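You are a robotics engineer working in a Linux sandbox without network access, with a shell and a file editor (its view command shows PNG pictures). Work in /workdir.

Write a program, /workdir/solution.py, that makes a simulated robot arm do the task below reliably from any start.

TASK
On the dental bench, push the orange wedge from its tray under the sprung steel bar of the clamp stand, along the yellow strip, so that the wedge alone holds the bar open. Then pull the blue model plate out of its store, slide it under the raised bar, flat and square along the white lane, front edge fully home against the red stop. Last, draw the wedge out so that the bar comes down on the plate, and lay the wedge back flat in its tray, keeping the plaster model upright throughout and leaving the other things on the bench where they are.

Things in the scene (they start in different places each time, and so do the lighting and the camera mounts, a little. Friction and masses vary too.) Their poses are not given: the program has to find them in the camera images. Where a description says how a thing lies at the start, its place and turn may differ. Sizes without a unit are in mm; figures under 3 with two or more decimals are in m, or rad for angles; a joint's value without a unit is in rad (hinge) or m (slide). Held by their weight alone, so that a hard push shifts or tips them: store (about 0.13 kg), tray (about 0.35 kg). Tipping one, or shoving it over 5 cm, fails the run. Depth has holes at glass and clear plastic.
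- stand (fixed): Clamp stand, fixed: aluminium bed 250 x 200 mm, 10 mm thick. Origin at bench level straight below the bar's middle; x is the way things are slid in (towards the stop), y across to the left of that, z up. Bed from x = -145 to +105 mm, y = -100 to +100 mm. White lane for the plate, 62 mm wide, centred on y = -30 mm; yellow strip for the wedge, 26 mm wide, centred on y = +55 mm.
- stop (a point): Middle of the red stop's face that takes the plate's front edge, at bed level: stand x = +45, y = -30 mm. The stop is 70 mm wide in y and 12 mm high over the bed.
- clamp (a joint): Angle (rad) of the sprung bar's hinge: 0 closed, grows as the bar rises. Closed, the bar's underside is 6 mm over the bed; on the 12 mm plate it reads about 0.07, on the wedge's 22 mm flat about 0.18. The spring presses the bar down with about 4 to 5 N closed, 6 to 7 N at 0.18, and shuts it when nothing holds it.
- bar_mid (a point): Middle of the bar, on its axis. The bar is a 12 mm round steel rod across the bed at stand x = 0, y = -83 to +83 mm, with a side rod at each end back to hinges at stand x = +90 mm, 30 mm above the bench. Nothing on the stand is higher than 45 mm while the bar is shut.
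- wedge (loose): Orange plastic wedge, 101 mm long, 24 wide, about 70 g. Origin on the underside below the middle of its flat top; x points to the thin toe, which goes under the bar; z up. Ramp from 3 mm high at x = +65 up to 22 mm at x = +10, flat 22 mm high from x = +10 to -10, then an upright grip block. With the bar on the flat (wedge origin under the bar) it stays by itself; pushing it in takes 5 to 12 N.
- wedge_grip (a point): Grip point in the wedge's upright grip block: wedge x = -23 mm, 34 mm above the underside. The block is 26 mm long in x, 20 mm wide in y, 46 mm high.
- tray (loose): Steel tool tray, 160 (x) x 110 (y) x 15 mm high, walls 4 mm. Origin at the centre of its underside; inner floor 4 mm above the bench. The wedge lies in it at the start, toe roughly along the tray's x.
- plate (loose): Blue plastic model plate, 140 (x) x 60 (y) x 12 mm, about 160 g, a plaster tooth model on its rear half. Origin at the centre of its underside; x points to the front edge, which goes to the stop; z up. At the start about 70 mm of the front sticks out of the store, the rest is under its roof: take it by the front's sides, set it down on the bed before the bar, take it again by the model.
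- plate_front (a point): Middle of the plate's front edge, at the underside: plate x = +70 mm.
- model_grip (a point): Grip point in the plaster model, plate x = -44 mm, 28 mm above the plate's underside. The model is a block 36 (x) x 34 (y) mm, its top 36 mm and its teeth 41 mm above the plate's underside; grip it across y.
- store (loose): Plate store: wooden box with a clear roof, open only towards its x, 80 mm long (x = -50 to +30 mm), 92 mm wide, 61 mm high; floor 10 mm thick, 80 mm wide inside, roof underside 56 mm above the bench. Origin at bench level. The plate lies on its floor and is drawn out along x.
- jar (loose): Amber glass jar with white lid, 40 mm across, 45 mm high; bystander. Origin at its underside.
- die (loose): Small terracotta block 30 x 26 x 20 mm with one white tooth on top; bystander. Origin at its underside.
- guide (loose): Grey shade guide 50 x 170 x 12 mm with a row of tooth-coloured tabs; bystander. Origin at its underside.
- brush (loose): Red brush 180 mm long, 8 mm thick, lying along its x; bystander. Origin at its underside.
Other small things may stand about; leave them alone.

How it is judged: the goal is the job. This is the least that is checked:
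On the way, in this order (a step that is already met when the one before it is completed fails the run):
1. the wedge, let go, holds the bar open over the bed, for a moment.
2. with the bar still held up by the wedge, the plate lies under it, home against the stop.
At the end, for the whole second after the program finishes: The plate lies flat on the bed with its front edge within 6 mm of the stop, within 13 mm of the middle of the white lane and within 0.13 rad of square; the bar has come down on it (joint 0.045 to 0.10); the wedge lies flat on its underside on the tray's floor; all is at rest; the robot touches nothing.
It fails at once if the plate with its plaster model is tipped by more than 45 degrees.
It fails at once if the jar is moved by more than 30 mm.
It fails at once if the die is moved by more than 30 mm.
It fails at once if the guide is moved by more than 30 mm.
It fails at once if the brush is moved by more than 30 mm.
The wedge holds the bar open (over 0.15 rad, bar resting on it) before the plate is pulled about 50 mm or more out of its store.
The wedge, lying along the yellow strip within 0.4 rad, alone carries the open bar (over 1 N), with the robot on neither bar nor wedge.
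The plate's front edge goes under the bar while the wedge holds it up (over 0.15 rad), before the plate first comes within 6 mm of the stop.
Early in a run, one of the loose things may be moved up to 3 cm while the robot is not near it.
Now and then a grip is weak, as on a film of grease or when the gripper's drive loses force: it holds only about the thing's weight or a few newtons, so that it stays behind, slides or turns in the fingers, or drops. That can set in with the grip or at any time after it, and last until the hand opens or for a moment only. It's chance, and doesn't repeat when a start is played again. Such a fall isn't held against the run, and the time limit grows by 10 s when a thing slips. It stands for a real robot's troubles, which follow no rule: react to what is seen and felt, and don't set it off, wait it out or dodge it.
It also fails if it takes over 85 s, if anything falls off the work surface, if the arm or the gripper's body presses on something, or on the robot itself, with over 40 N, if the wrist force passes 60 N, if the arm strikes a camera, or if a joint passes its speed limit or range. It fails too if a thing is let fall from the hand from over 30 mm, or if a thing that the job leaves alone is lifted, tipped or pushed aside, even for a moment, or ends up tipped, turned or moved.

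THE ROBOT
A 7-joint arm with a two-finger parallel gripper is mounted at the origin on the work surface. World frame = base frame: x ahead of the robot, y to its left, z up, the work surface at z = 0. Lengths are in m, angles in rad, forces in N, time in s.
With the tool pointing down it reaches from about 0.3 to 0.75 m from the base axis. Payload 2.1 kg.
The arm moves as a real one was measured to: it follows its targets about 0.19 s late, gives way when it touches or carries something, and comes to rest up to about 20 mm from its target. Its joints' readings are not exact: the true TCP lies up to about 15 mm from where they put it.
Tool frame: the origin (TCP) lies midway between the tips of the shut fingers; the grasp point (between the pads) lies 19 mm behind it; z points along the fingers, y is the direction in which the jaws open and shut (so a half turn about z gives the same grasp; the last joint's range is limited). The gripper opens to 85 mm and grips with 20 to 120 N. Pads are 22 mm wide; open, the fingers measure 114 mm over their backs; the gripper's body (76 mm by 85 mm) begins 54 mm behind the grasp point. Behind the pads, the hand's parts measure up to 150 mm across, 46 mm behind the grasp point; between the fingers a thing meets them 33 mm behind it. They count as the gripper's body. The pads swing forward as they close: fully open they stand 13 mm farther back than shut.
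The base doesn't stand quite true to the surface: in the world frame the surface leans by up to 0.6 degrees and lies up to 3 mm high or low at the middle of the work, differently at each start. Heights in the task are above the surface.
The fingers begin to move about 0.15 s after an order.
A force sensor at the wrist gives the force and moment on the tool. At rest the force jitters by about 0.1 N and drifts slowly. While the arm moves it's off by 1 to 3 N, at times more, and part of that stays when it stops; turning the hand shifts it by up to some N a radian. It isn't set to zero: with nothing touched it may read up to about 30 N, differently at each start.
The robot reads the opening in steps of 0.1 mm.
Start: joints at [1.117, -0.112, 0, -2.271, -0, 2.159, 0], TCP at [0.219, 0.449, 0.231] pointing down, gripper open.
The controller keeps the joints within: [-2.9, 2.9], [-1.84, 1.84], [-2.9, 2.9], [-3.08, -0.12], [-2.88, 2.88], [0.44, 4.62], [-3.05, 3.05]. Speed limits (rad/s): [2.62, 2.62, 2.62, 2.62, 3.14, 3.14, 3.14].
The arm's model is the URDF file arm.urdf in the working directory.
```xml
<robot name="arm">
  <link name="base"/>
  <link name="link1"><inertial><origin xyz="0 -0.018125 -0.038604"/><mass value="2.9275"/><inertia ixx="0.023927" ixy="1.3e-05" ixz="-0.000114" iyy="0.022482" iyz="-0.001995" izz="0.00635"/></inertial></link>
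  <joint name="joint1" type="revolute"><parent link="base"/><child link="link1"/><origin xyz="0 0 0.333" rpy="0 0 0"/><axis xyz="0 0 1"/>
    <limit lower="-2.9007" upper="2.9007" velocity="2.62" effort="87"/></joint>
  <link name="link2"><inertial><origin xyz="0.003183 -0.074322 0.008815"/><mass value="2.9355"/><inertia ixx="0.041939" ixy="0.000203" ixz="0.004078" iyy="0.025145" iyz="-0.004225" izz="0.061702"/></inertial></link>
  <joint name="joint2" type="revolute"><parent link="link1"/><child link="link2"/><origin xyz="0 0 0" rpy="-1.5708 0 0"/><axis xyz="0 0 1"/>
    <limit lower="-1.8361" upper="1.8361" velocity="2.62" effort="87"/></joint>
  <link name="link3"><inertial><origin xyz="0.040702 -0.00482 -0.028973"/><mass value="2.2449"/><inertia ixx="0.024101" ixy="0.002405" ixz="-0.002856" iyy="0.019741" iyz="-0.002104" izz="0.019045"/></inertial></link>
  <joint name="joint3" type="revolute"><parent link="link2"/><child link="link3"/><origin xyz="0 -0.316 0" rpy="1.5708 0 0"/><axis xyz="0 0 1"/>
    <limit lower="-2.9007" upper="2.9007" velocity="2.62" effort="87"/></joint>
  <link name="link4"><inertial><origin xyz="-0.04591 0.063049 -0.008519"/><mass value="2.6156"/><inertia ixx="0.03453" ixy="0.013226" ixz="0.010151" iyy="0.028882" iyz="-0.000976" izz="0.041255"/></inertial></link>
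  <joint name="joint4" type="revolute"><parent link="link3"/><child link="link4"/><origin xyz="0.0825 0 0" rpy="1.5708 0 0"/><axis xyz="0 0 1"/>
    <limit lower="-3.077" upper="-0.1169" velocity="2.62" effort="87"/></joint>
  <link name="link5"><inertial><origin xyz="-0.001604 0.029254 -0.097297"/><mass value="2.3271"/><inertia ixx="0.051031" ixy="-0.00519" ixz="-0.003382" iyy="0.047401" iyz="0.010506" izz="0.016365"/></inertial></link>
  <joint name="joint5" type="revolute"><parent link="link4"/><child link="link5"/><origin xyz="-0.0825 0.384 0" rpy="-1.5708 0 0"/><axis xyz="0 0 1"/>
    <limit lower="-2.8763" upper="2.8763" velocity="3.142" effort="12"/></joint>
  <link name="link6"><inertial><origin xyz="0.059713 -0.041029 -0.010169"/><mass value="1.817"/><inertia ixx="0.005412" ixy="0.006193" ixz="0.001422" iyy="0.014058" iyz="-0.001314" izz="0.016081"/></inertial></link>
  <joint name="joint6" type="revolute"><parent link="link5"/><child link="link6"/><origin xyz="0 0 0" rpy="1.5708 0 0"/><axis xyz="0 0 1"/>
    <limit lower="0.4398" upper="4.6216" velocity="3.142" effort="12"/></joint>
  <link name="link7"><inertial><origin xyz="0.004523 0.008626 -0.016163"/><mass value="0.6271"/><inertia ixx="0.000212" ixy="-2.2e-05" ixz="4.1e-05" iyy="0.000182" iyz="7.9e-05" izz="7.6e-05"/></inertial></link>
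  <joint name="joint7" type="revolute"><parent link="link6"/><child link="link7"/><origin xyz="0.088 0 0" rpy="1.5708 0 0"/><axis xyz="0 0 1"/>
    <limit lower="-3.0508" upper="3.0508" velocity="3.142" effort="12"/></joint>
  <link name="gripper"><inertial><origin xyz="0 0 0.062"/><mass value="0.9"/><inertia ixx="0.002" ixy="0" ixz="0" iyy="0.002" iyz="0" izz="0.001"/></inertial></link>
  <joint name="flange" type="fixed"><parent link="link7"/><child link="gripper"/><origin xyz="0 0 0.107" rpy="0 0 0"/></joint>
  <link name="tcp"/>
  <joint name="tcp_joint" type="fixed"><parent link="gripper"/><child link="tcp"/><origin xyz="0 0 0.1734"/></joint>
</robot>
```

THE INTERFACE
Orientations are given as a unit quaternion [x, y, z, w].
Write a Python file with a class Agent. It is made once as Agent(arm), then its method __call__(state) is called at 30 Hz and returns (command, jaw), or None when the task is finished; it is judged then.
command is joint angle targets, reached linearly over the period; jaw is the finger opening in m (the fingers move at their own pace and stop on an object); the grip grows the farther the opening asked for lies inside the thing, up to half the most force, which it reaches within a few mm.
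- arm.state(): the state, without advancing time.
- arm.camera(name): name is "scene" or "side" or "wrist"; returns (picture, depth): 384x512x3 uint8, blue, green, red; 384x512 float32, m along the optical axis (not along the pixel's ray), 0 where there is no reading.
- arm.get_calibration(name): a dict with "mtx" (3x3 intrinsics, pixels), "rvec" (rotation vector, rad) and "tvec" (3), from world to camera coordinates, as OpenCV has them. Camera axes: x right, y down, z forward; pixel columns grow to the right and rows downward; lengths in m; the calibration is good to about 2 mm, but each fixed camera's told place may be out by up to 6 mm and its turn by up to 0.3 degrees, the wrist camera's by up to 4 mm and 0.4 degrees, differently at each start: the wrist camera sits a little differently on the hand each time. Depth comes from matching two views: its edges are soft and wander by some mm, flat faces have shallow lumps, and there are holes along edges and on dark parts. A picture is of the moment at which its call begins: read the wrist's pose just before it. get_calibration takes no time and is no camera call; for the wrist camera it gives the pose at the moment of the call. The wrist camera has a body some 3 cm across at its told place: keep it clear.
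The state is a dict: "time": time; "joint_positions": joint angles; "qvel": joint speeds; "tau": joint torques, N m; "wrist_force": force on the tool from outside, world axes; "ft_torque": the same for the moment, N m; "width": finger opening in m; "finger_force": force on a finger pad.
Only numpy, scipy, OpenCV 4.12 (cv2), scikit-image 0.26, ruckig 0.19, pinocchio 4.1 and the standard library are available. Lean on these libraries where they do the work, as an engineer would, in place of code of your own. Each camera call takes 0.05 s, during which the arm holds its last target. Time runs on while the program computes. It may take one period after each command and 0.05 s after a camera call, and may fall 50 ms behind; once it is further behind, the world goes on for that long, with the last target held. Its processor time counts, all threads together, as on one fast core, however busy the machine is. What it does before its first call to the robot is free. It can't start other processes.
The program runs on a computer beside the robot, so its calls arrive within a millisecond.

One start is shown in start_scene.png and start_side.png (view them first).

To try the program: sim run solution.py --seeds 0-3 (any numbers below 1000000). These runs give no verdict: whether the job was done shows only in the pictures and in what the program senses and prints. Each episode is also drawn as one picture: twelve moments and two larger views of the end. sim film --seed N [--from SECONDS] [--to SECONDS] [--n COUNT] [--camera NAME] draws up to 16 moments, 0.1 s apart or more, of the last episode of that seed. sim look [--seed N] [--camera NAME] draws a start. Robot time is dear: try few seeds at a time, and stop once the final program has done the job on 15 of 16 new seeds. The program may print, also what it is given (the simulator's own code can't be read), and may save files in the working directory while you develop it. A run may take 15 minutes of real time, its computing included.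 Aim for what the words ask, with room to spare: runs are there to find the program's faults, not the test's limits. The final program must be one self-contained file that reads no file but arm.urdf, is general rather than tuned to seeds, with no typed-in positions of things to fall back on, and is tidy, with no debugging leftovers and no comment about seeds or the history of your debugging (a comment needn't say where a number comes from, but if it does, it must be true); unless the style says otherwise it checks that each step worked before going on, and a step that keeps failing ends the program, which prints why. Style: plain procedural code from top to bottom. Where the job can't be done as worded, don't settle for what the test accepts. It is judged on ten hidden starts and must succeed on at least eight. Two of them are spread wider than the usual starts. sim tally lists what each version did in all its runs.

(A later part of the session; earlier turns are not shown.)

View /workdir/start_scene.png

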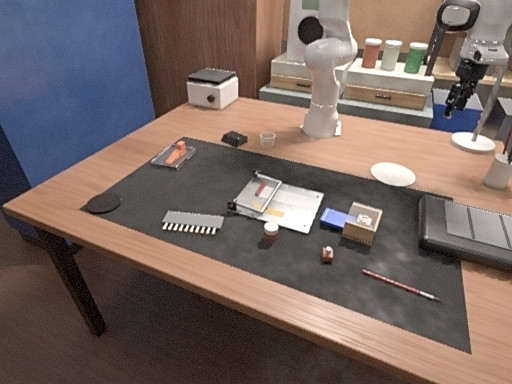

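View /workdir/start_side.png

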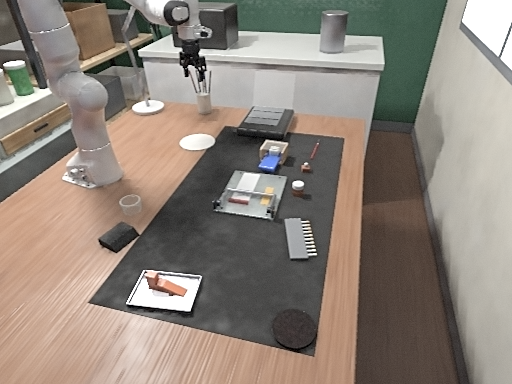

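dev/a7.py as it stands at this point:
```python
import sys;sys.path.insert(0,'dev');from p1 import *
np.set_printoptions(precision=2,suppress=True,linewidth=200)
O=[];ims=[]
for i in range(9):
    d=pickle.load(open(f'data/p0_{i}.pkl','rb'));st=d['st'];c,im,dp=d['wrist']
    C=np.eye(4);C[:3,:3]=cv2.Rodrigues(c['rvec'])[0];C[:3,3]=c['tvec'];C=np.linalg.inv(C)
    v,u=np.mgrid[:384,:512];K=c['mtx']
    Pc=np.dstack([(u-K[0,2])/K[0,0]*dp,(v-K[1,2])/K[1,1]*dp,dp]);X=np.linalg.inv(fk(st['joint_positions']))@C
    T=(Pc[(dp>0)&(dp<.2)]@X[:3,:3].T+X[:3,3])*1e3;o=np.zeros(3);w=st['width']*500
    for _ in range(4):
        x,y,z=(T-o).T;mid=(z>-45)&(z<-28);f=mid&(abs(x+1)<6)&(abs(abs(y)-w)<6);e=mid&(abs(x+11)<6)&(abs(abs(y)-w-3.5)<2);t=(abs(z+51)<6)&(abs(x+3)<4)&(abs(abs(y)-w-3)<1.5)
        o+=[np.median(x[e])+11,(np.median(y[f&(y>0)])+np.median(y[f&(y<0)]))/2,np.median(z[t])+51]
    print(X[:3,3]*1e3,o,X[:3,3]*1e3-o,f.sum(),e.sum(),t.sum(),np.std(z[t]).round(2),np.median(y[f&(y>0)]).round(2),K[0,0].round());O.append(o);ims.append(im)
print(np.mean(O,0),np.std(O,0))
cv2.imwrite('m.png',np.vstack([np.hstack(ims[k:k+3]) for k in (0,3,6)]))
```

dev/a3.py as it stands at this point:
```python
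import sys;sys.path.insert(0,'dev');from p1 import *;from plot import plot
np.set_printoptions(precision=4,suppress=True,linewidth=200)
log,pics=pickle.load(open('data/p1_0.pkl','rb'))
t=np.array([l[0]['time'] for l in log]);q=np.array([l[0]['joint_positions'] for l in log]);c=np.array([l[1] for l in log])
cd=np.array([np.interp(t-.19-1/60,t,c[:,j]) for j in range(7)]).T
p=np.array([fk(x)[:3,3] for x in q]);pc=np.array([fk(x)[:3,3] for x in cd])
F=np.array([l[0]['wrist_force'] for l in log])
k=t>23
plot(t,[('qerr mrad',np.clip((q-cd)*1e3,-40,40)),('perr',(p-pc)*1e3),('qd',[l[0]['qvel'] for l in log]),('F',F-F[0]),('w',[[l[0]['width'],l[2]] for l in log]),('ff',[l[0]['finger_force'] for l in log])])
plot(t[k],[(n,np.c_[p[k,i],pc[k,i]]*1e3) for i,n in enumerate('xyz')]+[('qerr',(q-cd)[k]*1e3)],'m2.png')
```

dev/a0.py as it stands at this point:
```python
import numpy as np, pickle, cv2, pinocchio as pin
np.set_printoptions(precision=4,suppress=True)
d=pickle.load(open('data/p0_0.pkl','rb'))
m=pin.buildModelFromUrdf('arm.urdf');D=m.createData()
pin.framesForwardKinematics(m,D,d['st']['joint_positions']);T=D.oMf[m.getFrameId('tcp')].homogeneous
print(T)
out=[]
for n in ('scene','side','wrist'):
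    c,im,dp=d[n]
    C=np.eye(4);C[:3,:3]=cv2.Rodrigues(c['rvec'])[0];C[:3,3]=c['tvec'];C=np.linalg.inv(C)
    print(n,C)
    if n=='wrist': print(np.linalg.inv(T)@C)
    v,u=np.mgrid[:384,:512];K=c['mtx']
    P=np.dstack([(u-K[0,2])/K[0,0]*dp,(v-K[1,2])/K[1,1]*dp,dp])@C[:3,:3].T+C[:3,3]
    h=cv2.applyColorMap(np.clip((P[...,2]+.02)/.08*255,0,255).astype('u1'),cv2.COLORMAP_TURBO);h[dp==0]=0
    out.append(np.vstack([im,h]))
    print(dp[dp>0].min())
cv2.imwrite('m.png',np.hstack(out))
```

```bash
cd /workdir; cat > solution.py <<'E'
"""Wedge the clamp bar open, slide the model plate under it, and put the wedge back.

Poses are pinocchio SE3s in the bench frame (the world frame levelled on the bench).
The hand frame is the TCP frame turned so that z is up; the wrist camera is on its -x side.
Whatever moves the robot is a generator that yields one command per period.
"""
from collections import deque
from types import SimpleNamespace

import cv2
import numpy as np
import pinocchio as pin
from ruckig import InputParameter, OutputParameter, Result, Ruckig, Synchronization
from scipy.ndimage import map_coordinates
from scipy.optimize import least_squares

DT = 1 / 30
MM = 0.001
TRIES = 4

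# ---------------------------------------------------------------- the arm

MODEL = pin.buildModelFromUrdf("arm.urdf")
DATA = MODEL.createData()
TCP = MODEL.getFrameId("tcp")
FLANGE = MODEL.getFrameId("gripper")
TCP_TO_HAND = pin.SE3(np.diag([1.0, -1.0, -1.0]), np.zeros(3))
IK_JOINTS = [0, 1, 3, 4, 5, 6]

# The arm acts as springs and dampers at the joints and at the flange, with dry friction.
JOINT_SPRING = np.diag([40.0, 30, 50, 25, 35, 25, 10])
JOINT_DAMPER = np.diag([4.0, 6, 5, 5, 3, 2, 1])
FLANGE_SPRING = np.diag([400.0, 400, 400, 15, 15, 15])
FLANGE_DAMPER = np.diag([37.0, 37, 37, 2, 2, 2])
FRICTION = np.array([0.55, 1.1, 0.5, 0.85, 0.55, 0.68, 0.4])
ROTOR_INERTIA = 0.1 * np.eye(7)
TRIM_LIMIT = np.array([12.0, 14, 12, 10, 5, 5, 2])

FAST, BRISK, SLOW = 0.5, 0.2, 0.06  # m/s
OPEN = 85 * MM
PAD_TOP = np.array([-11, 0, 51]) * MM  # camera-side top edge of the open pads, hand frame

# ---------------------------------------------------------------- the things


def frame(x=0.0, y=0.0, z=0.0, yaw=0.0, pitch=0.0):
    return pin.SE3(pin.rpy.rpyToMatrix(0.0, pitch, yaw), np.array([x, y, z], float))


def shift(x=0.0, y=0.0, z=0.0):
    """A translation given in mm."""
    return frame(x * MM, y * MM, z * MM)


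def yaw_of(pose):
    return np.arctan2(pose.rotation[1, 0], pose.rotation[0, 0])


def transform(pose, points):
    return points @ pose.rotation.T + pose.translation


def top_of(blocks, xy):
    """Height of a shape at the given points."""
    x, y = xy.T
    top = np.zeros(len(xy))
    for x0, x1, y0, y1, z0, z1 in blocks:
        inside = (x >= x0) & (x <= x1) & (y >= y0) & (y <= y1)
        top = np.maximum(top, inside * np.interp(x, [x0, x1], [z0, z1]))
    return top


def make_shape(name, step, blocks):
    """Sample a shape made of blocks (x0, x1, y0, y1, top at x0, top at x1; all in mm)."""
    blocks, step = np.array(blocks) * MM, step * MM
    low, high = blocks[:, [0, 2]].min(0), blocks[:, [1, 3]].max(0)
    axes = [np.arange(a - 1.5 * step, b + 2 * step, step) for a, b in zip(low, high)]
    grid = np.dstack(np.meshgrid(*axes)).reshape(-1, 2)
    edges, normals = [], []
    for x0, x1, y0, y1, _, _ in blocks:
        xs, ys = (np.arange(a + 3 * MM, b - 2 * MM, 2 * MM) for a, b in ((x0, x1), (y0, y1)))
        for x, y, normal in ((x0, ys, (-1, 0)), (x1, ys, (1, 0)), (xs, y0, (0, -1)), (xs, y1, (0, 1))):
            side = np.column_stack(np.broadcast_arrays(x, y))
            edges.extend(side)
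            normals.extend([normal] * len(side))
    edges, normals = np.array(edges), np.array(normals, float)
    top = top_of(blocks, edges - MM * normals)
    drop = top - top_of(blocks, edges + MM * normals)
    keep = drop > 7 * MM
    return SimpleNamespace(name=name, grid=grid, tops=top_of(blocks, grid), drops=drop[keep],
                           edges=np.c_[edges, top][keep], normals=np.c_[normals, 0 * top][keep])


BED_BLOCK = (-145, 105, -100, 100, 10, 10)
BED = make_shape("bed", 10, [BED_BLOCK])
STAND = make_shape("stand", 10, [BED_BLOCK, (-6, 6, -83, 83, 25, 25), (45, 55, -65, 5, 20, 20),
                                 (0, 90, -89, -77, 25, 32), (0, 90, 77, 89, 25, 32)])
WEDGE = make_shape("wedge", 4, [(-36, -10, -10, 10, 46, 46), (-10, 10, -12, 12, 22, 22),
                                (10, 65, -12, 12, 22, 3)])
PLATE = make_shape("plate", 6, [(-70, 70, -30, 30, 12, 12), (-62, -26, -17, 17, 36, 36)])
TRAY = make_shape("tray", 4, [(-80, 80, -55, 55, 4, 4), (-80, -76, -55, 55, 14, 14),
                              (76, 80, -55, 55, 14, 14), (-80, 80, -55, -51, 14, 14),
                              (-80, 80, 51, 55, 14, 14)])

# Places on the stand and in the tray.
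WEDGE_BEFORE_BAR = shift(-80, 55, 10)
WEDGE_UNDER_BAR = shift(-3, 55, 10)
PLATE_BEFORE_BAR = shift(-88, -30, 10)
PLATE_HOME = shift(-25, -30, 10)
WEDGE_IN_TRAY = shift(-14.5, 0, 4)

# Grips: the hand's pose on the thing, the thing's width there, and the opening to come in with.
BLOCK_GRIP = SimpleNamespace(hand=shift(-24.5, 0, 15), width=20 * MM, opening=46 * MM)
FRONT_GRIP = SimpleNamespace(hand=shift(40, 0, -2.5), width=60 * MM, opening=76 * MM)
MODEL_GRIP = SimpleNamespace(hand=shift(-44, 0, 15), width=34 * MM, opening=56 * MM)

# The height map covers all the arm can reach on the bench.
MAP_CORNER = np.array([0.0, -0.85])
MAP_CELL = 2 * MM
MAP_SIZE = (500, 850)

robot = SimpleNamespace()


class Failure(Exception):
    """A step cannot be done; the message says why."""


def report(text):
    print(f"{robot.state['time']:5.1f} s  {text}")


# ---------------------------------------------------------------- kinematics
# robot.errors holds what calibration has found: joint offsets (7), the wrist
# camera's turn on the hand (3), and the bench's lean (2) and height (1).


def base_pose(errors):
    return pin.SE3(pin.exp3(np.r_[errors[10:12], 0]), np.array([0, 0, errors[12]]))


def hand_pose(joints, errors):
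    pin.framesForwardKinematics(MODEL, DATA, joints + errors[:7])
    return base_pose(errors) * DATA.oMf[TCP] * TCP_TO_HAND


def camera_pose(joints, errors):
    turn = pin.exp3(errors[7:10])
    return hand_pose(joints, errors) * pin.SE3(turn, PAD_TOP - turn @ PAD_TOP) * robot.mount


def hand_now():
    return hand_pose(robot.state["joint_positions"], robot.errors)


def jacobian(joints, link):
    return pin.computeFrameJacobian(MODEL, DATA, joints, link, pin.LOCAL_WORLD_ALIGNED)


def solve_joints(pose, joints):
    joints = joints.copy()
    for _ in range(3):
        now = hand_pose(joints, robot.errors)
        miss = np.r_[pose.translation - now.translation, pin.log3(pose.rotation @ now.rotation.T)]
        reach = jacobian(joints, TCP)[:, IK_JOINTS]
        joints[IK_JOINTS] += np.linalg.solve(reach.T @ reach + 1e-5 * np.eye(6), reach.T @ miss)
    return np.clip(joints, MODEL.lowerPositionLimit + 0.05, MODEL.upperPositionLimit - 0.05)


def to_vector(pose):
    """Position, roll, pitch and yaw, the yaw taken on the side that the last joint can reach."""
    roll, pitch, yaw = pin.rpy.matrixToRpy(pose.rotation)
    bearing = np.arctan2(pose.translation[1], pose.translation[0])
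    turn = (yaw - bearing + np.pi) % (2 * np.pi) - np.pi
    return [*pose.translation, roll, pitch, bearing + turn]


def from_vector(vector):
    return pin.SE3(pin.rpy.rpyToMatrix(*vector[3:]), np.array(vector[:3]))


# ---------------------------------------------------------------- motion


def command(joints):
    """The target that makes the soft, sticky arm follow the planned joint angles."""
    plan = robot.plan
    plan.append(joints)
    speed = (plan[-1] - plan[-3]) / (2 * DT)
    acceleration = (plan[-1] - 2 * plan[-2] + plan[-3]) / DT**2
    # A command takes effect a little over three periods after it is given.
    miss = 0.7 * plan[-5] + 0.3 * plan[-6] - robot.state["joint_positions"]
    speed_miss = (plan[-5] - plan[-6]) / DT - robot.state["qvel"]
    flange = jacobian(joints, FLANGE)
    spring = JOINT_SPRING + flange.T @ FLANGE_SPRING @ flange
    damper = JOINT_DAMPER + flange.T @ FLANGE_DAMPER @ flange
    inertia = pin.crba(MODEL, DATA, joints) + ROTOR_INERTIA
    robot.trim = np.clip(robot.trim + 2.5 * DT * spring @ miss, -TRIM_LIMIT, TRIM_LIMIT)
    torque = (inertia @ acceleration + damper @ speed + robot.trim
              + FRICTION * np.tanh((speed + 2 * miss) / 0.01))
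    return plan[-2] + 0.4 * miss + 0.06 * speed_miss + np.linalg.solve(spring, torque), robot.jaw


def wait(seconds):
    for _ in range(round(seconds / DT)):
        yield command(robot.plan[-1])


def replan_from_rest():
    robot.path.current_position = to_vector(hand_pose(robot.plan[-1], robot.errors))
    robot.path.current_velocity = robot.path.current_acceleration = [0.0] * 6


def halt():
    """Give up the rest of the plan and stay where the hand really is."""
    robot.plan.extend([robot.state["joint_positions"]] * robot.plan.maxlen)
    replan_from_rest()


def force():
    return np.mean(robot.forces, axis=0)


def move(goal, speed=FAST, blend=0.0, limit=25.0):
    """Move the hand to a pose, or to within `blend` of it, so that the next move rounds the corner.

    Halts and returns False if the force on the hand changes by more than `limit`.
    """
    path, step, start_force = robot.path, OutputParameter(6), force()
    path.target_position = to_vector(goal)
    path.max_velocity = [speed] * 3 + [0.8, 0.8, 1.5]
    path.max_acceleration = [1.2 if speed > SLOW else 0.5] * 3 + [2.0, 2.0, 3.5]
    path.max_jerk = [6.0] * 3 + [15.0] * 3
    while True:
        result = robot.planner.update(path, step)
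        step.pass_to_input(path)
        yield command(solve_joints(from_vector(step.new_position), robot.plan[-1]))
        if np.linalg.norm(force() - start_force) > limit:
            halt()
            return False
        if result != Result.Working or np.linalg.norm(step.new_position[:3] - goal.translation) < blend:
            return True


def settle(tolerance=1.0 * MM, patience=0.8):
    """Wait until the hand has caught up with the plan."""
    yield from wait(0.17)
    goal = hand_pose(robot.plan[-1], robot.errors).translation
    for _ in range(round(patience / DT)):
        still = np.abs(robot.state["qvel"]).max() < 0.03
        if still and np.linalg.norm(hand_now().translation - goal) < tolerance:
            return
        yield from wait(DT)


def at_height(pose, z):
    return pin.SE3(pose.rotation, np.r_[pose.translation[:2], z])


def planned_hand():
    return from_vector(robot.path.current_position)


def travel(goal, height, speed=FAST):
    """Rise to at least `height`, cross over, and come to the goal."""
    here = planned_hand()
    if here.translation[2] < height - 5 * MM:
        yield from move(at_height(here, max(height + 15 * MM, goal.translation[2])), speed,
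                        blend=max(15 * MM, goal.translation[2] - height))
    if goal.translation[2] < height - 5 * MM:
        yield from move(at_height(goal, height), speed, blend=10 * MM)
    if not (yield from move(goal, speed)):
        raise Failure("the hand ran into something")


def set_jaw(opening):
    """Move the fingers and wait until they have stopped."""
    robot.jaw = opening
    yield from wait(0.23)
    for _ in range(45):
        before = robot.state["width"]
        yield from wait(2 * DT)
        if abs(robot.state["width"] - before) < 0.3 * MM:
            return


# ---------------------------------------------------------------- pictures


def take_picture(name):
    """A picture with its points in the camera's frame (NaN where there is no depth)."""
    joints = robot.arm.state()["joint_positions"]
    told = robot.arm.get_calibration(name)
    image, depth = robot.arm.camera(name)
    lens = told["mtx"]
    rows, columns = np.indices(depth.shape)
    rays = np.dstack([(columns - lens[0, 2]) / lens[0, 0], (rows - lens[1, 2]) / lens[1, 1],
                      np.ones(depth.shape)])
    pose = pin.SE3(pin.exp3(np.ravel(told["rvec"])), np.ravel(told["tvec"])).inverse()
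    return SimpleNamespace(joints=joints, lens=lens, pose=pose,
                           hsv=cv2.cvtColor(cv2.blur(image, (2, 2)), cv2.COLOR_BGR2HSV),
                           local=rays * np.where(depth > 0, depth, np.nan)[..., None])


def is_orange(hsv):
    return (hsv[..., 0] > 3) & (hsv[..., 0] < 19) & (hsv[..., 1] > 85) & (hsv[..., 2] > 50)


def is_blue(hsv):
    return (hsv[..., 0] > 100) & (hsv[..., 0] < 130) & (hsv[..., 1] > 55) & (hsv[..., 2] > 50)


def on_map(points):
    cells = (points[..., :2] - MAP_CORNER) / MAP_CELL
    return ((cells >= 0) & (cells < MAP_SIZE)).all(-1)


def fit_bench(points, noise):
    """The well-filled plane with nothing below it, as a point and a normal."""
    points = points[on_map(points) & (np.abs(points[..., 2]) < 40 * MM)]
    if len(points) < 500:
        raise Failure("the bench is not in view")
    random = np.random.default_rng(0)
    points = points[random.integers(len(points), size=4000)]
    terms = np.c_[points[:, :2], np.ones(len(points))]
    triples = random.integers(len(points), size=(300, 3))
    planes = (np.linalg.pinv(terms[triples]) @ points[triples, 2:])[..., 0]
    above = points[:1000, 2] - planes @ terms[:1000].T
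    plane = planes[np.argmax((np.abs(above) < noise).sum(1) - 6 * (above < -2.5 * noise).sum(1))]
    for _ in range(4):
        near = np.abs(points[:, 2] - terms @ plane) < noise
        plane = np.linalg.lstsq(terms[near], points[near, 2], rcond=None)[0]
    normal = np.r_[-plane[:2], 1]
    return points[near].mean(0), normal / np.linalg.norm(normal)


def calibrate_mount(picture):
    """Place the wrist camera on the hand from where it sees the faces of the open pads."""
    mount = hand_pose(picture.joints, robot.errors).inverse() * picture.pose
    points = transform(mount, picture.local[picture.local[..., 2] < 0.2])
    error = np.zeros(3)
    for _ in range(4):
        x, y, z = ((points - error - PAD_TOP) / MM).T
        outward = np.abs(y) - robot.state["width"] / MM / 2
        pad = (z > -23) & (z < -6)
        inner = pad & (np.abs(x - 10) < 6) & (np.abs(outward) < 6)
        faces = (x[pad & (np.abs(x) < 6) & (np.abs(outward - 3.5) < 2)],
                 y[inner & (y > 0)], y[inner & (y < 0)],
                 z[(np.abs(z) < 5) & (np.abs(x - 7) < 5) & (np.abs(outward - 3) < 2)])
        if min(map(len, faces)) < 10:
            raise Failure("the wrist camera does not see the pads")
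        side, left, right, top = map(np.median, faces)
        error += np.array([side, (left + right) / 2, top]) * MM
    robot.mount = frame(*-error) * mount


def calibrate_arm(picture):
    """Update the estimate of the arm's errors so that the bench in this picture lies at z = 0."""
    camera = camera_pose(picture.joints, robot.errors)
    point, normal = fit_bench(transform(camera, picture.local[::3, ::3]), 1.5 * MM)
    point, normal = camera.actInv(point), camera.rotation.T @ normal

    def misfit(errors):
        pose = camera_pose(picture.joints, errors)
        return np.r_[pose.act(point)[2] / (0.3 * MM), (pose.rotation @ normal)[:2] / 0.0015,
                     robot.certainty @ (errors - robot.errors)]

    fit = least_squares(misfit, robot.errors, method="lm")
    robot.errors, robot.certainty = fit.x, np.linalg.qr(fit.jac, mode="r")
    replan_from_rest()


def height_map(points, blur):
    """Mean height of the points over each cell of the map, NaN where there are none."""
    points = points[on_map(points) & (points[..., 2] > -15 * MM)]
    cells = np.ravel_multi_index(((points[:, :2] - MAP_CORNER) / MAP_CELL).astype(int).T, MAP_SIZE)
    total, count = (cv2.blur(np.bincount(cells, weights, np.prod(MAP_SIZE)).reshape(MAP_SIZE), (blur, blur))
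                    for weights in (points[:, 2], np.ones(len(points))))
    return (total / np.where(count > 1e-6, count, np.nan)).astype(np.float32)


def survey():
    """The whole bench as the two fixed cameras see it."""
    points, hsv = [], []
    for name in ("scene", "side"):
        picture = take_picture(name)
        cloud = transform(picture.pose, picture.local)
        point, normal = fit_bench(cloud[::3, ::3], 4 * MM)
        cloud[..., 2] = (cloud - point) @ normal
        keep = on_map(cloud) & (cloud[..., 2] < 70 * MM)
        points.append(cloud[keep])
        hsv.append(picture.hsv[keep])
    points = np.vstack(points)
    return SimpleNamespace(points=points, hsv=np.vstack(hsv), map=height_map(points, 3))


def look():
    """The bench as the wrist camera sees it, without the hand and what it holds."""
    yield from settle(3 * MM)
    view = take_picture("wrist")
    calibrate_arm(view)
    view.pose = camera_pose(view.joints, robot.errors)
    view.points = transform(view.pose, view.local)
    hand = view.points[..., 2] > hand_now().translation[2] - 20 * MM
    view.points[cv2.dilate(hand.astype(np.uint8), np.ones((9, 9))) > 0] = np.nan
    view.map = height_map(view.points[::2, ::2], 1)
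    return view


# ---------------------------------------------------------------- finding things


def search(view, shape, places, yaws, base=0.0, spacing=4 * MM):
    """Try the shape at all places and yaws on the height map; return the best pose and its misfit (0 to 1)."""
    if len(places) == 0:
        raise Failure(f"the {shape.name} is not in sight")
    places = np.unique(np.round(places[:, :2] / spacing), axis=0) * spacing
    strides = np.array([MAP_SIZE[1], 1])
    cells = ((places - MAP_CORNER) / MAP_CELL).astype(int) @ strides
    expected = (base + shape.tops).astype(np.float32)
    around = shape.tops == 0
    best = (np.inf, None)
    for yaw in yaws:
        offsets = np.round(shape.grid @ frame(yaw=yaw).rotation[:2, :2].T / MAP_CELL).astype(int) @ strides
        excess = view.map.take(cells[:, None] + offsets, mode="clip") - expected
        excess = np.where(around, np.maximum(excess, 0), np.abs(excess))
        cost = np.where(np.isnan(excess), 0.4, np.minimum(excess / (8 * MM), 1)).mean(1)
        if cost.min() < best[0]:
            best = (cost.min(), frame(*places[cost.argmin()], base, yaw))
    return best[1], best[0]


def near(pose, radius):
    steps = np.arange(-radius, radius + MM, 4 * MM)
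    return pose.translation[:2] + np.dstack(np.meshgrid(steps, steps)).reshape(-1, 2)


def all_round(count):
    return np.linspace(-np.pi, np.pi, count, endpoint=False)


def seen_at(view, points):
    """Heights of what the camera sees in the direction of the given points."""
    pixels = transform(view.pose.inverse(), points) @ view.lens.T
    return map_coordinates(view.points[..., 2], [pixels[..., 1] / pixels[..., 2], pixels[..., 0] / pixels[..., 2]],
                           order=0, cval=np.nan)


def refine(view, shape, pose, reaches=(8, 6, 5)):
    """Slide and turn a pose until the shape's edges lie on the steps in the depth picture."""
    for reach in reaches:
        offsets = np.arange(-reach, reach + 0.1, 0.5) * MM
        edges, normals = transform(pose, shape.edges), shape.normals @ pose.rotation.T
        level = edges[:, 2] - np.minimum(shape.drops, 20 * MM) / 2
        # Where the side face is in view, the step passes that level on the face, not at its top.
        facing = ((view.pose.translation - edges) * normals).sum(1) > 0
        edges[facing, 2] = level[facing]
        seen = seen_at(view, edges[:, None] + offsets[:, None] * normals[:, None])
        high, low = seen > level[:, None], seen <= level[:, None]
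        inside = np.cumsum(high.astype(int) - low, axis=1).argmax(1)
        rows = np.arange(len(edges))
        inside = np.clip(inside, 2, len(offsets) - 4)
        found = high[rows, inside - 2] & high[rows, inside] & low[rows, inside + 1] & low[rows, inside + 3]
        found &= np.abs(seen[rows, inside - 2] - level) < 16 * MM
        if found.sum() < 20:
            raise Failure(f"too little of the {shape.name} is in sight")
        gap = offsets[inside[found]] + 0.25 * MM
        (x, y, _), (nx, ny, _) = shape.edges[found].T, shape.normals[found].T
        terms = np.c_[nx, ny, x * ny - y * nx]
        step = least_squares(lambda s: np.r_[terms @ s - gap, 0.1 * s * (1, 1, 0.05)] / MM, np.zeros(3),
                             loss="cauchy", x_scale=(MM, MM, 0.02)).x
        pose = pose * frame(step[0], step[1], 0.0, step[2])
    return pose


def coloured(view, test, low, high):
    """Points of the given colour between two heights (mm)."""
    z = view.points[..., 2]
    return view.points[test(view.hsv) & (z > low * MM) & (z < high * MM)]


def spot_stand(view):
    z = view.points[:, 2]
    return search(view, STAND, view.points[(z > 18 * MM) & (z < 28 * MM)], all_round(48), spacing=12 * MM)[0]


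def spot_wedge(view):
    return search(view, WEDGE, coloured(view, is_orange, 16, 36), all_round(24), 4 * MM, 6 * MM)[0]


def spot_plate(view):
    blue = coloured(view, is_blue, 8, 30)
    if len(blue) < 30:
        raise Failure("the plate is not in sight")
    middle = frame(*np.median(blue, axis=0))
    return search(view, PLATE, near(middle, 48 * MM), all_round(36), 10 * MM, 6 * MM)[0]


def find_wedge(view):
    orange = coloured(view, is_orange, 12, 70)
    fits = [search(view, WEDGE, orange[np.abs(orange[:, 2] - base - 22 * MM) < 2 * MM], all_round(48), base)
            for base in (2 * MM, 10 * MM)]
    pose, misfit = min(fits, key=lambda fit: fit[1])
    pose = refine(view, WEDGE, pose)
    pose = at_height(pose, np.nanmedian(seen_at(view, transform(pose, BLOCK_TOP))) - 46 * MM)
    report(f"wedge misfit {misfit:.2f} z {pose.translation[2] / MM:.1f}")
    return refine(view, WEDGE, pose, (5,))


BLOCK_TOP = np.array([(x, y, 46) for x in range(-30, -15, 2) for y in range(-5, 6, 2)]) * MM


def find_plate(view):
    blue = coloured(view, is_blue, 6, 45)
    if len(blue) < 300:
        raise Failure("the plate is not in sight")
    middle = np.median(blue, axis=0)
    pose, misfit = search(view, PLATE, near(frame(*middle), 48 * MM), all_round(60), middle[2] - 12 * MM)
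    report(f"plate misfit {misfit:.2f} z {pose.translation[2] / MM:.1f}")
    return refine(view, PLATE, pose)


def find_tray(view, guess, yaws):
    pose, misfit = search(view, TRAY, near(guess, 44 * MM), yaw_of(guess) + yaws)
    report(f"tray misfit {misfit:.2f}")
    return refine(view, TRAY, pose, (4, 3))


def find_stand(view, guess):
    pose, misfit = search(view, BED, near(guess, 24 * MM), yaw_of(guess) + np.linspace(-0.15, 0.15, 11))
    return refine(view, BED, pose)


def bar_angle(view, stand):
    """The clamp's angle, from the height of the bar's top."""
    x, y, z = transform(stand.inverse(), view.points[::2, ::2]).T
    top = z[(np.abs(x) < 3 * MM) & (y > -70 * MM) & (y < 35 * MM) & (z > 25 * MM)]
    if len(top) < 20:
        raise Failure("the bar is not in sight")
    return (np.percentile(top, 70) - 28 * MM) / (90 * MM)


def offset(pose, place):
    """Where a pose lies as seen from a place: x, y, z in mm, and yaw."""
    relative = place.inverse() * pose
    return (*(relative.translation / MM), yaw_of(relative))


# ---------------------------------------------------------------- handling things

CLEAR = 80 * MM  # finger tips this high pass over everything


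def look_from(pose, back, height):
    """Look with the hand `back` mm behind a pose, turned the same way, `height` mm over the bench."""
    robot.jaw = OPEN
    level = frame(*pose.translation[:2], 0.0, yaw_of(pose))
    yield from travel(level * shift(-back, 0, height), CLEAR)
    return (yield from look())


def look_at_stand(stand):
    view = yield from look_from(stand * shift(y=10), 10, 150)
    return view, find_stand(view, stand)


def grasp(pose, grip):
    """Come down on a thing and grip it; return whether it is in the hand."""
    hand = pose * grip.hand
    robot.jaw = grip.opening
    yield from move(at_height(hand, CLEAR), blend=8 * MM)
    yield from move(hand * shift(z=15), BRISK, blend=8 * MM, limit=8)
    if not (yield from move(hand, SLOW, limit=8)):
        return False
    yield from settle()
    yield from set_jaw(grip.width - 10 * MM)
    robot.free_trim = robot.trim
    report(f"grip {robot.state['width'] / MM:.1f} {robot.state['finger_force']:.1f}")
    return holding(grip)


def holding(grip):
    return abs(robot.state["width"] - grip.width) < 3 * MM


def release(grip):
    robot.trim = robot.free_trim
    yield from set_jaw(grip.opening)
    yield from move(at_height(planned_hand(), CLEAR + 20 * MM), blend=25 * MM)


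def set_down(place, grip):
    hand = place * grip.hand
    yield from move(hand * shift(z=12), BRISK, blend=6 * MM, limit=6)
    yield from move(hand * shift(z=0.5), SLOW, limit=4)
    yield from settle()


# ---------------------------------------------------------------- the job


def job():
    picture = take_picture("wrist")
    calibrate_mount(picture)
    calibrate_arm(picture)
    bench = survey()
    stand, wedge = spot_stand(bench), spot_wedge(bench)
    view, stand = yield from look_at_stand(stand)
    report(f"bar {bar_angle(view, stand):.3f}")
    view = yield from look_from(wedge, -20, 130)
    wedge = find_wedge(view)
    tray = find_tray(view, wedge * WEDGE_IN_TRAY.inverse(), np.linspace(-0.6, 0.6, 21))
    yield from grasp(wedge, BLOCK_GRIP)
    take_picture("wrist")
    yield from travel(stand * WEDGE_BEFORE_BAR * BLOCK_GRIP.hand * shift(z=55), CLEAR)
    view = yield from look()
    stand = refine(view, BED, stand)
    yield from set_down(stand * WEDGE_BEFORE_BAR, BLOCK_GRIP)
    yield from move(stand * WEDGE_UNDER_BAR * BLOCK_GRIP.hand, 0.04)
    yield from settle()
    yield from release(BLOCK_GRIP)
    view, stand = yield from look_at_stand(stand)
    wedge = find_wedge(view)
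    report(f"bar {bar_angle(view, stand):.3f} {np.round(offset(wedge, stand * WEDGE_UNDER_BAR), 2)}")
    plate = spot_plate(survey())
    view = yield from look_from(plate, -105, 100)
    plate = find_plate(view)
    yield from grasp(plate, FRONT_GRIP)
    take_picture("wrist")
    yield from move(plate * FRONT_GRIP.hand * shift(z=2.5), SLOW)
    yield from settle()
    yield from move(plate * FRONT_GRIP.hand * shift(90, 0, 2.5), 0.08)
    yield from settle()
    take_picture("wrist")
    yield from move(plate * FRONT_GRIP.hand * shift(90, 0, 10), BRISK, blend=4 * MM)
    yield from move(stand * PLATE_BEFORE_BAR * FRONT_GRIP.hand * shift(-40, 0, 10), BRISK, blend=15 * MM)
    yield from set_down(stand * PLATE_BEFORE_BAR, FRONT_GRIP)
    yield from release(FRONT_GRIP)
    view, stand = yield from look_at_stand(stand)
    plate = find_plate(view)
    report(f"plate {np.round(offset(plate, stand * PLATE_BEFORE_BAR), 2)}")
    yield from grasp(plate, MODEL_GRIP)
    yield from move(stand * PLATE_BEFORE_BAR * MODEL_GRIP.hand * shift(z=0.5), SLOW)
    yield from move(stand * PLATE_HOME * MODEL_GRIP.hand * shift(-6, 0, 0.5), SLOW, blend=3 * MM)
    yield from move(stand * PLATE_HOME * MODEL_GRIP.hand * shift(5, 0, 0.5), 0.015, limit=4)
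    yield from settle()
    yield from release(MODEL_GRIP)
    view, stand = yield from look_at_stand(stand)
    plate, wedge = find_plate(view), find_wedge(view)
    report(f"plate {np.round(offset(plate, stand * PLATE_HOME), 2)}")
    yield from grasp(wedge, BLOCK_GRIP)
    yield from move(stand * WEDGE_BEFORE_BAR * BLOCK_GRIP.hand, SLOW)
    yield from settle()
    yield from travel(tray * WEDGE_IN_TRAY * BLOCK_GRIP.hand * shift(z=61), CLEAR)
    view = yield from look()
    tray = find_tray(view, tray, np.linspace(-0.3, 0.3, 11))
    yield from set_down(tray * WEDGE_IN_TRAY, BLOCK_GRIP)
    yield from release(BLOCK_GRIP)
    view = yield from look_from(tray, 0, 130)
    report(f"wedge {np.round(offset(find_wedge(view), tray * WEDGE_IN_TRAY), 2)}")
    view, stand = yield from look_at_stand(stand)
    report(f"bar {bar_angle(view, stand):.3f} plate {np.round(offset(find_plate(view), stand * PLATE_HOME), 2)}")


def start(arm):
    robot.arm = arm
    robot.state = arm.state()
    robot.errors = np.zeros(13)
    robot.certainty = np.diag(1 / np.array([0.01] * 7 + [0.004] * 3 + [0.006, 0.006, 0.004]))
    robot.plan = deque([robot.state["joint_positions"]] * 6, maxlen=6)
    robot.forces = deque(maxlen=3)
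    robot.trim = robot.free_trim = np.zeros(7)
    robot.jaw = OPEN
    robot.planner = Ruckig(6, DT)
    robot.path = InputParameter(6)
    robot.path.synchronization = Synchronization.Phase


class Agent:
    def __init__(self, arm):
        start(arm)
        self.commands = job()

    def __call__(self, state):
        robot.state = state
        robot.forces.append(state["wrist_force"])
        try:
            return next(self.commands, None)
        except Failure as failure:
            report(f"giving up: {failure}")
            return None
E
cat > dev/off.py <<'E'
import sys,pickle,time,cv2,numpy as np;sys.path.insert(0,'.');import solution as S
np.set_printoptions(precision=3,suppress=True,linewidth=200)
class Fake:
    def __init__(s,st,pics):s.st=st;s.p=pics
    def state(s):return s.st
    def get_calibration(s,n):return s.p[n][0]
    def camera(s,n):return s.p[n][1:]
def draw(im,cam,lens,shape,pose,col=(0,255,0),k=1):
    p=S.transform(cam.inverse()*pose,shape.edges)@lens.T
    for u,v in p[:,:2]/p[:,2:]:cv2.circle(im,(int(round((u+.5)*k-.5)),int(round((v+.5)*k-.5))),0 if k==1 else 1,col,-1)
def look():
    S.robot.state=S.robot.arm.st;real=S.settle;S.settle=lambda *a:iter(())
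    try:next(S.look())
    except StopIteration as e:return e.value
    finally:S.settle=real
def pv(p):return np.r_[p.translation*1e3,S.yaw_of(p)]
E
cat > dev/t1.py <<'E'
import sys;sys.path.insert(0,'dev');from off import *
out=[]
for i in range(9):
    d=pickle.load(open(f'data/p0_{i}.pkl','rb'));S.start(Fake(d['st'],d));t=[time.time()]
    p=S.take_picture('wrist');S.calibrate_mount(p);S.calibrate_arm(p);t+=[time.time()];b=S.survey();t+=[time.time()];R=[]
    for f in(S.spot_stand,S.spot_wedge,S.spot_plate):R.append(f(b));t+=[time.time()]
    print(i,S.robot.mount.translation*1e3,*[pv(r).round(2) for r in R],np.diff(t))
    p=S.take_picture('scene');im=cv2.resize(d['scene'][1],None,fx=2,fy=2)
    for s,r in zip((S.STAND,S.WEDGE,S.PLATE),R):draw(im,p.pose,p.lens,s,r,k=2)
    out.append(im[220:580,220:860])
cv2.imwrite('m.png',np.vstack([np.hstack(out[k:k+3]) for k in (0,3,6)]))
log,pics=pickle.load(open('data/p1_0.pkl','rb'));d=pickle.load(open(f'data/p0_0.pkl','rb'));A=Fake(d['st'],d);S.start(A)
p=S.take_picture('wrist');S.calibrate_mount(p);S.calibrate_arm(p);b=S.survey();stand=S.spot_stand(b);out=[]
for i,w in((6,'s'),(7,'s'),(13,'w'),(14,'w'),(3,'p'),(5,'p')):
    n,st,c,im,dp=pics[i];A.st=st;A.p={'wrist':(c,im,dp)};t=time.time();v=look();im=cv2.resize(im,None,fx=1.5,fy=1.5);t1=time.time()
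    if w=='s':stand=S.find_stand(v,stand);R=[(S.STAND,stand)];print(S.bar_angle(v,stand))
    if w=='w':x=S.find_wedge(v);R=[(S.WEDGE,x),(S.TRAY,S.find_tray(v,x*S.WEDGE_IN_TRAY.inverse(),np.linspace(-.6,.6,21)))]
    if w=='p':R=[(S.PLATE,S.find_plate(v))]
    print(t1-t,time.time()-t1)
    for s,r in R:draw(im,v.pose,v.lens,s,r,k=1.5);print(s.name,pv(r))
    out.append(im)
cv2.imwrite('m2.png',np.vstack([np.hstack(out[k:k+3]) for k in (0,3)]))
E
OMP_NUM_THREADS=1 python3 dev/t1.py
```

View /workdir/m.png

View /workdir/m2.png

```text
0 [-84.274   3.996 141.437] [480.   -84.     0.    -1.83] [  0.   666.     4.    -2.36] [654.   186.    10.    -2.09] [0.214 0.445 0.299 0.028 0.049]
1 [-83.81    8.054 142.013] [540.     0.     0.    -1.31] [642.   318.     4.     2.88] [576.   276.    10.    -1.92] [0.041 0.267 0.231 0.02  0.054]
2 [-81.553   5.286 145.917] [ 528.   -132.      0.     -1.83] [630.   222.     4.    -3.14] [594.   156.    10.    -1.92] [0.051 0.291 0.352 0.022 0.093]
3 [-85.446   4.99  143.26 ] [ 576.   -120.      0.     -1.83] [486.   264.     4.     2.62] [444.   192.    10.    -2.27] [0.052 0.236 0.298 0.036 0.058]
4 [-82.045   5.317 141.35 ] [ 492.   -120.      0.     -1.57] [ 546.   -396.      4.      0.26] [546.   180.    10.    -1.57] [0.033 0.184 0.398 0.038 0.102]
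5 [-79.248   4.332 144.176] [528.   36.    0.   -1.7] [ 222.   -330.      4.     -0.26] [564.   294.    10.    -2.09] [0.062 0.228 0.482 0.037 0.101]
6 [-82.045   4.055 139.514] [480.  -36.    0.   -1.7] [660.   264.     4.    -3.14] [654.   198.    10.    -1.92] [0.048 0.207 0.443 0.04  0.084]
7 [-82.39    6.584 141.849] [504.  -36.    0.   -1.7] [ 90.   642.     4.     1.57] [498.   294.    10.    -1.05] [0.053 0.223 0.459 0.046 0.094]
8 [-83.271   7.051 142.168] [480.   -84.     0.    -1.44] [600.   330.     4.     2.88] [534.   258.    10.    -1.22] [0.054 0.295 0.38  0.018 0.049]
-0.008515596326054612
0.05091238021850586 0.05133986473083496
stand [483.232 -87.502   0.     -1.826]
-0.00890925308830186
0.0790402889251709 0.07384133338928223
stand [484.315 -84.781   0.     -1.82 ]
 20.9 s  wedge misfit 0.26 z 3.4
 20.9 s  tray misfit 0.29
0.06642627716064453 0.418520450592041
wedge [ 477.33  -438.664    3.376   -0.309]
tray [ 489.787 -436.388    0.      -0.198]
 22.8 s  wedge misfit 0.29 z 3.5
 22.8 s  tray misfit 0.30
0.06801867485046387 0.4006795883178711
wedge [ 477.658 -437.832    3.527   -0.311]
tray [ 490.255 -435.873    0.      -0.198]
  3.5 s  plate misfit 0.28 z 9.0
0.0728447437286377 0.3392312526702881
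plate [649.657 167.65    9.01   -1.815]
  8.7 s  plate misfit 0.17 z 9.2
0.06503057479858398 0.22089576721191406
plate [654.108 182.325   9.211  -1.834]
```

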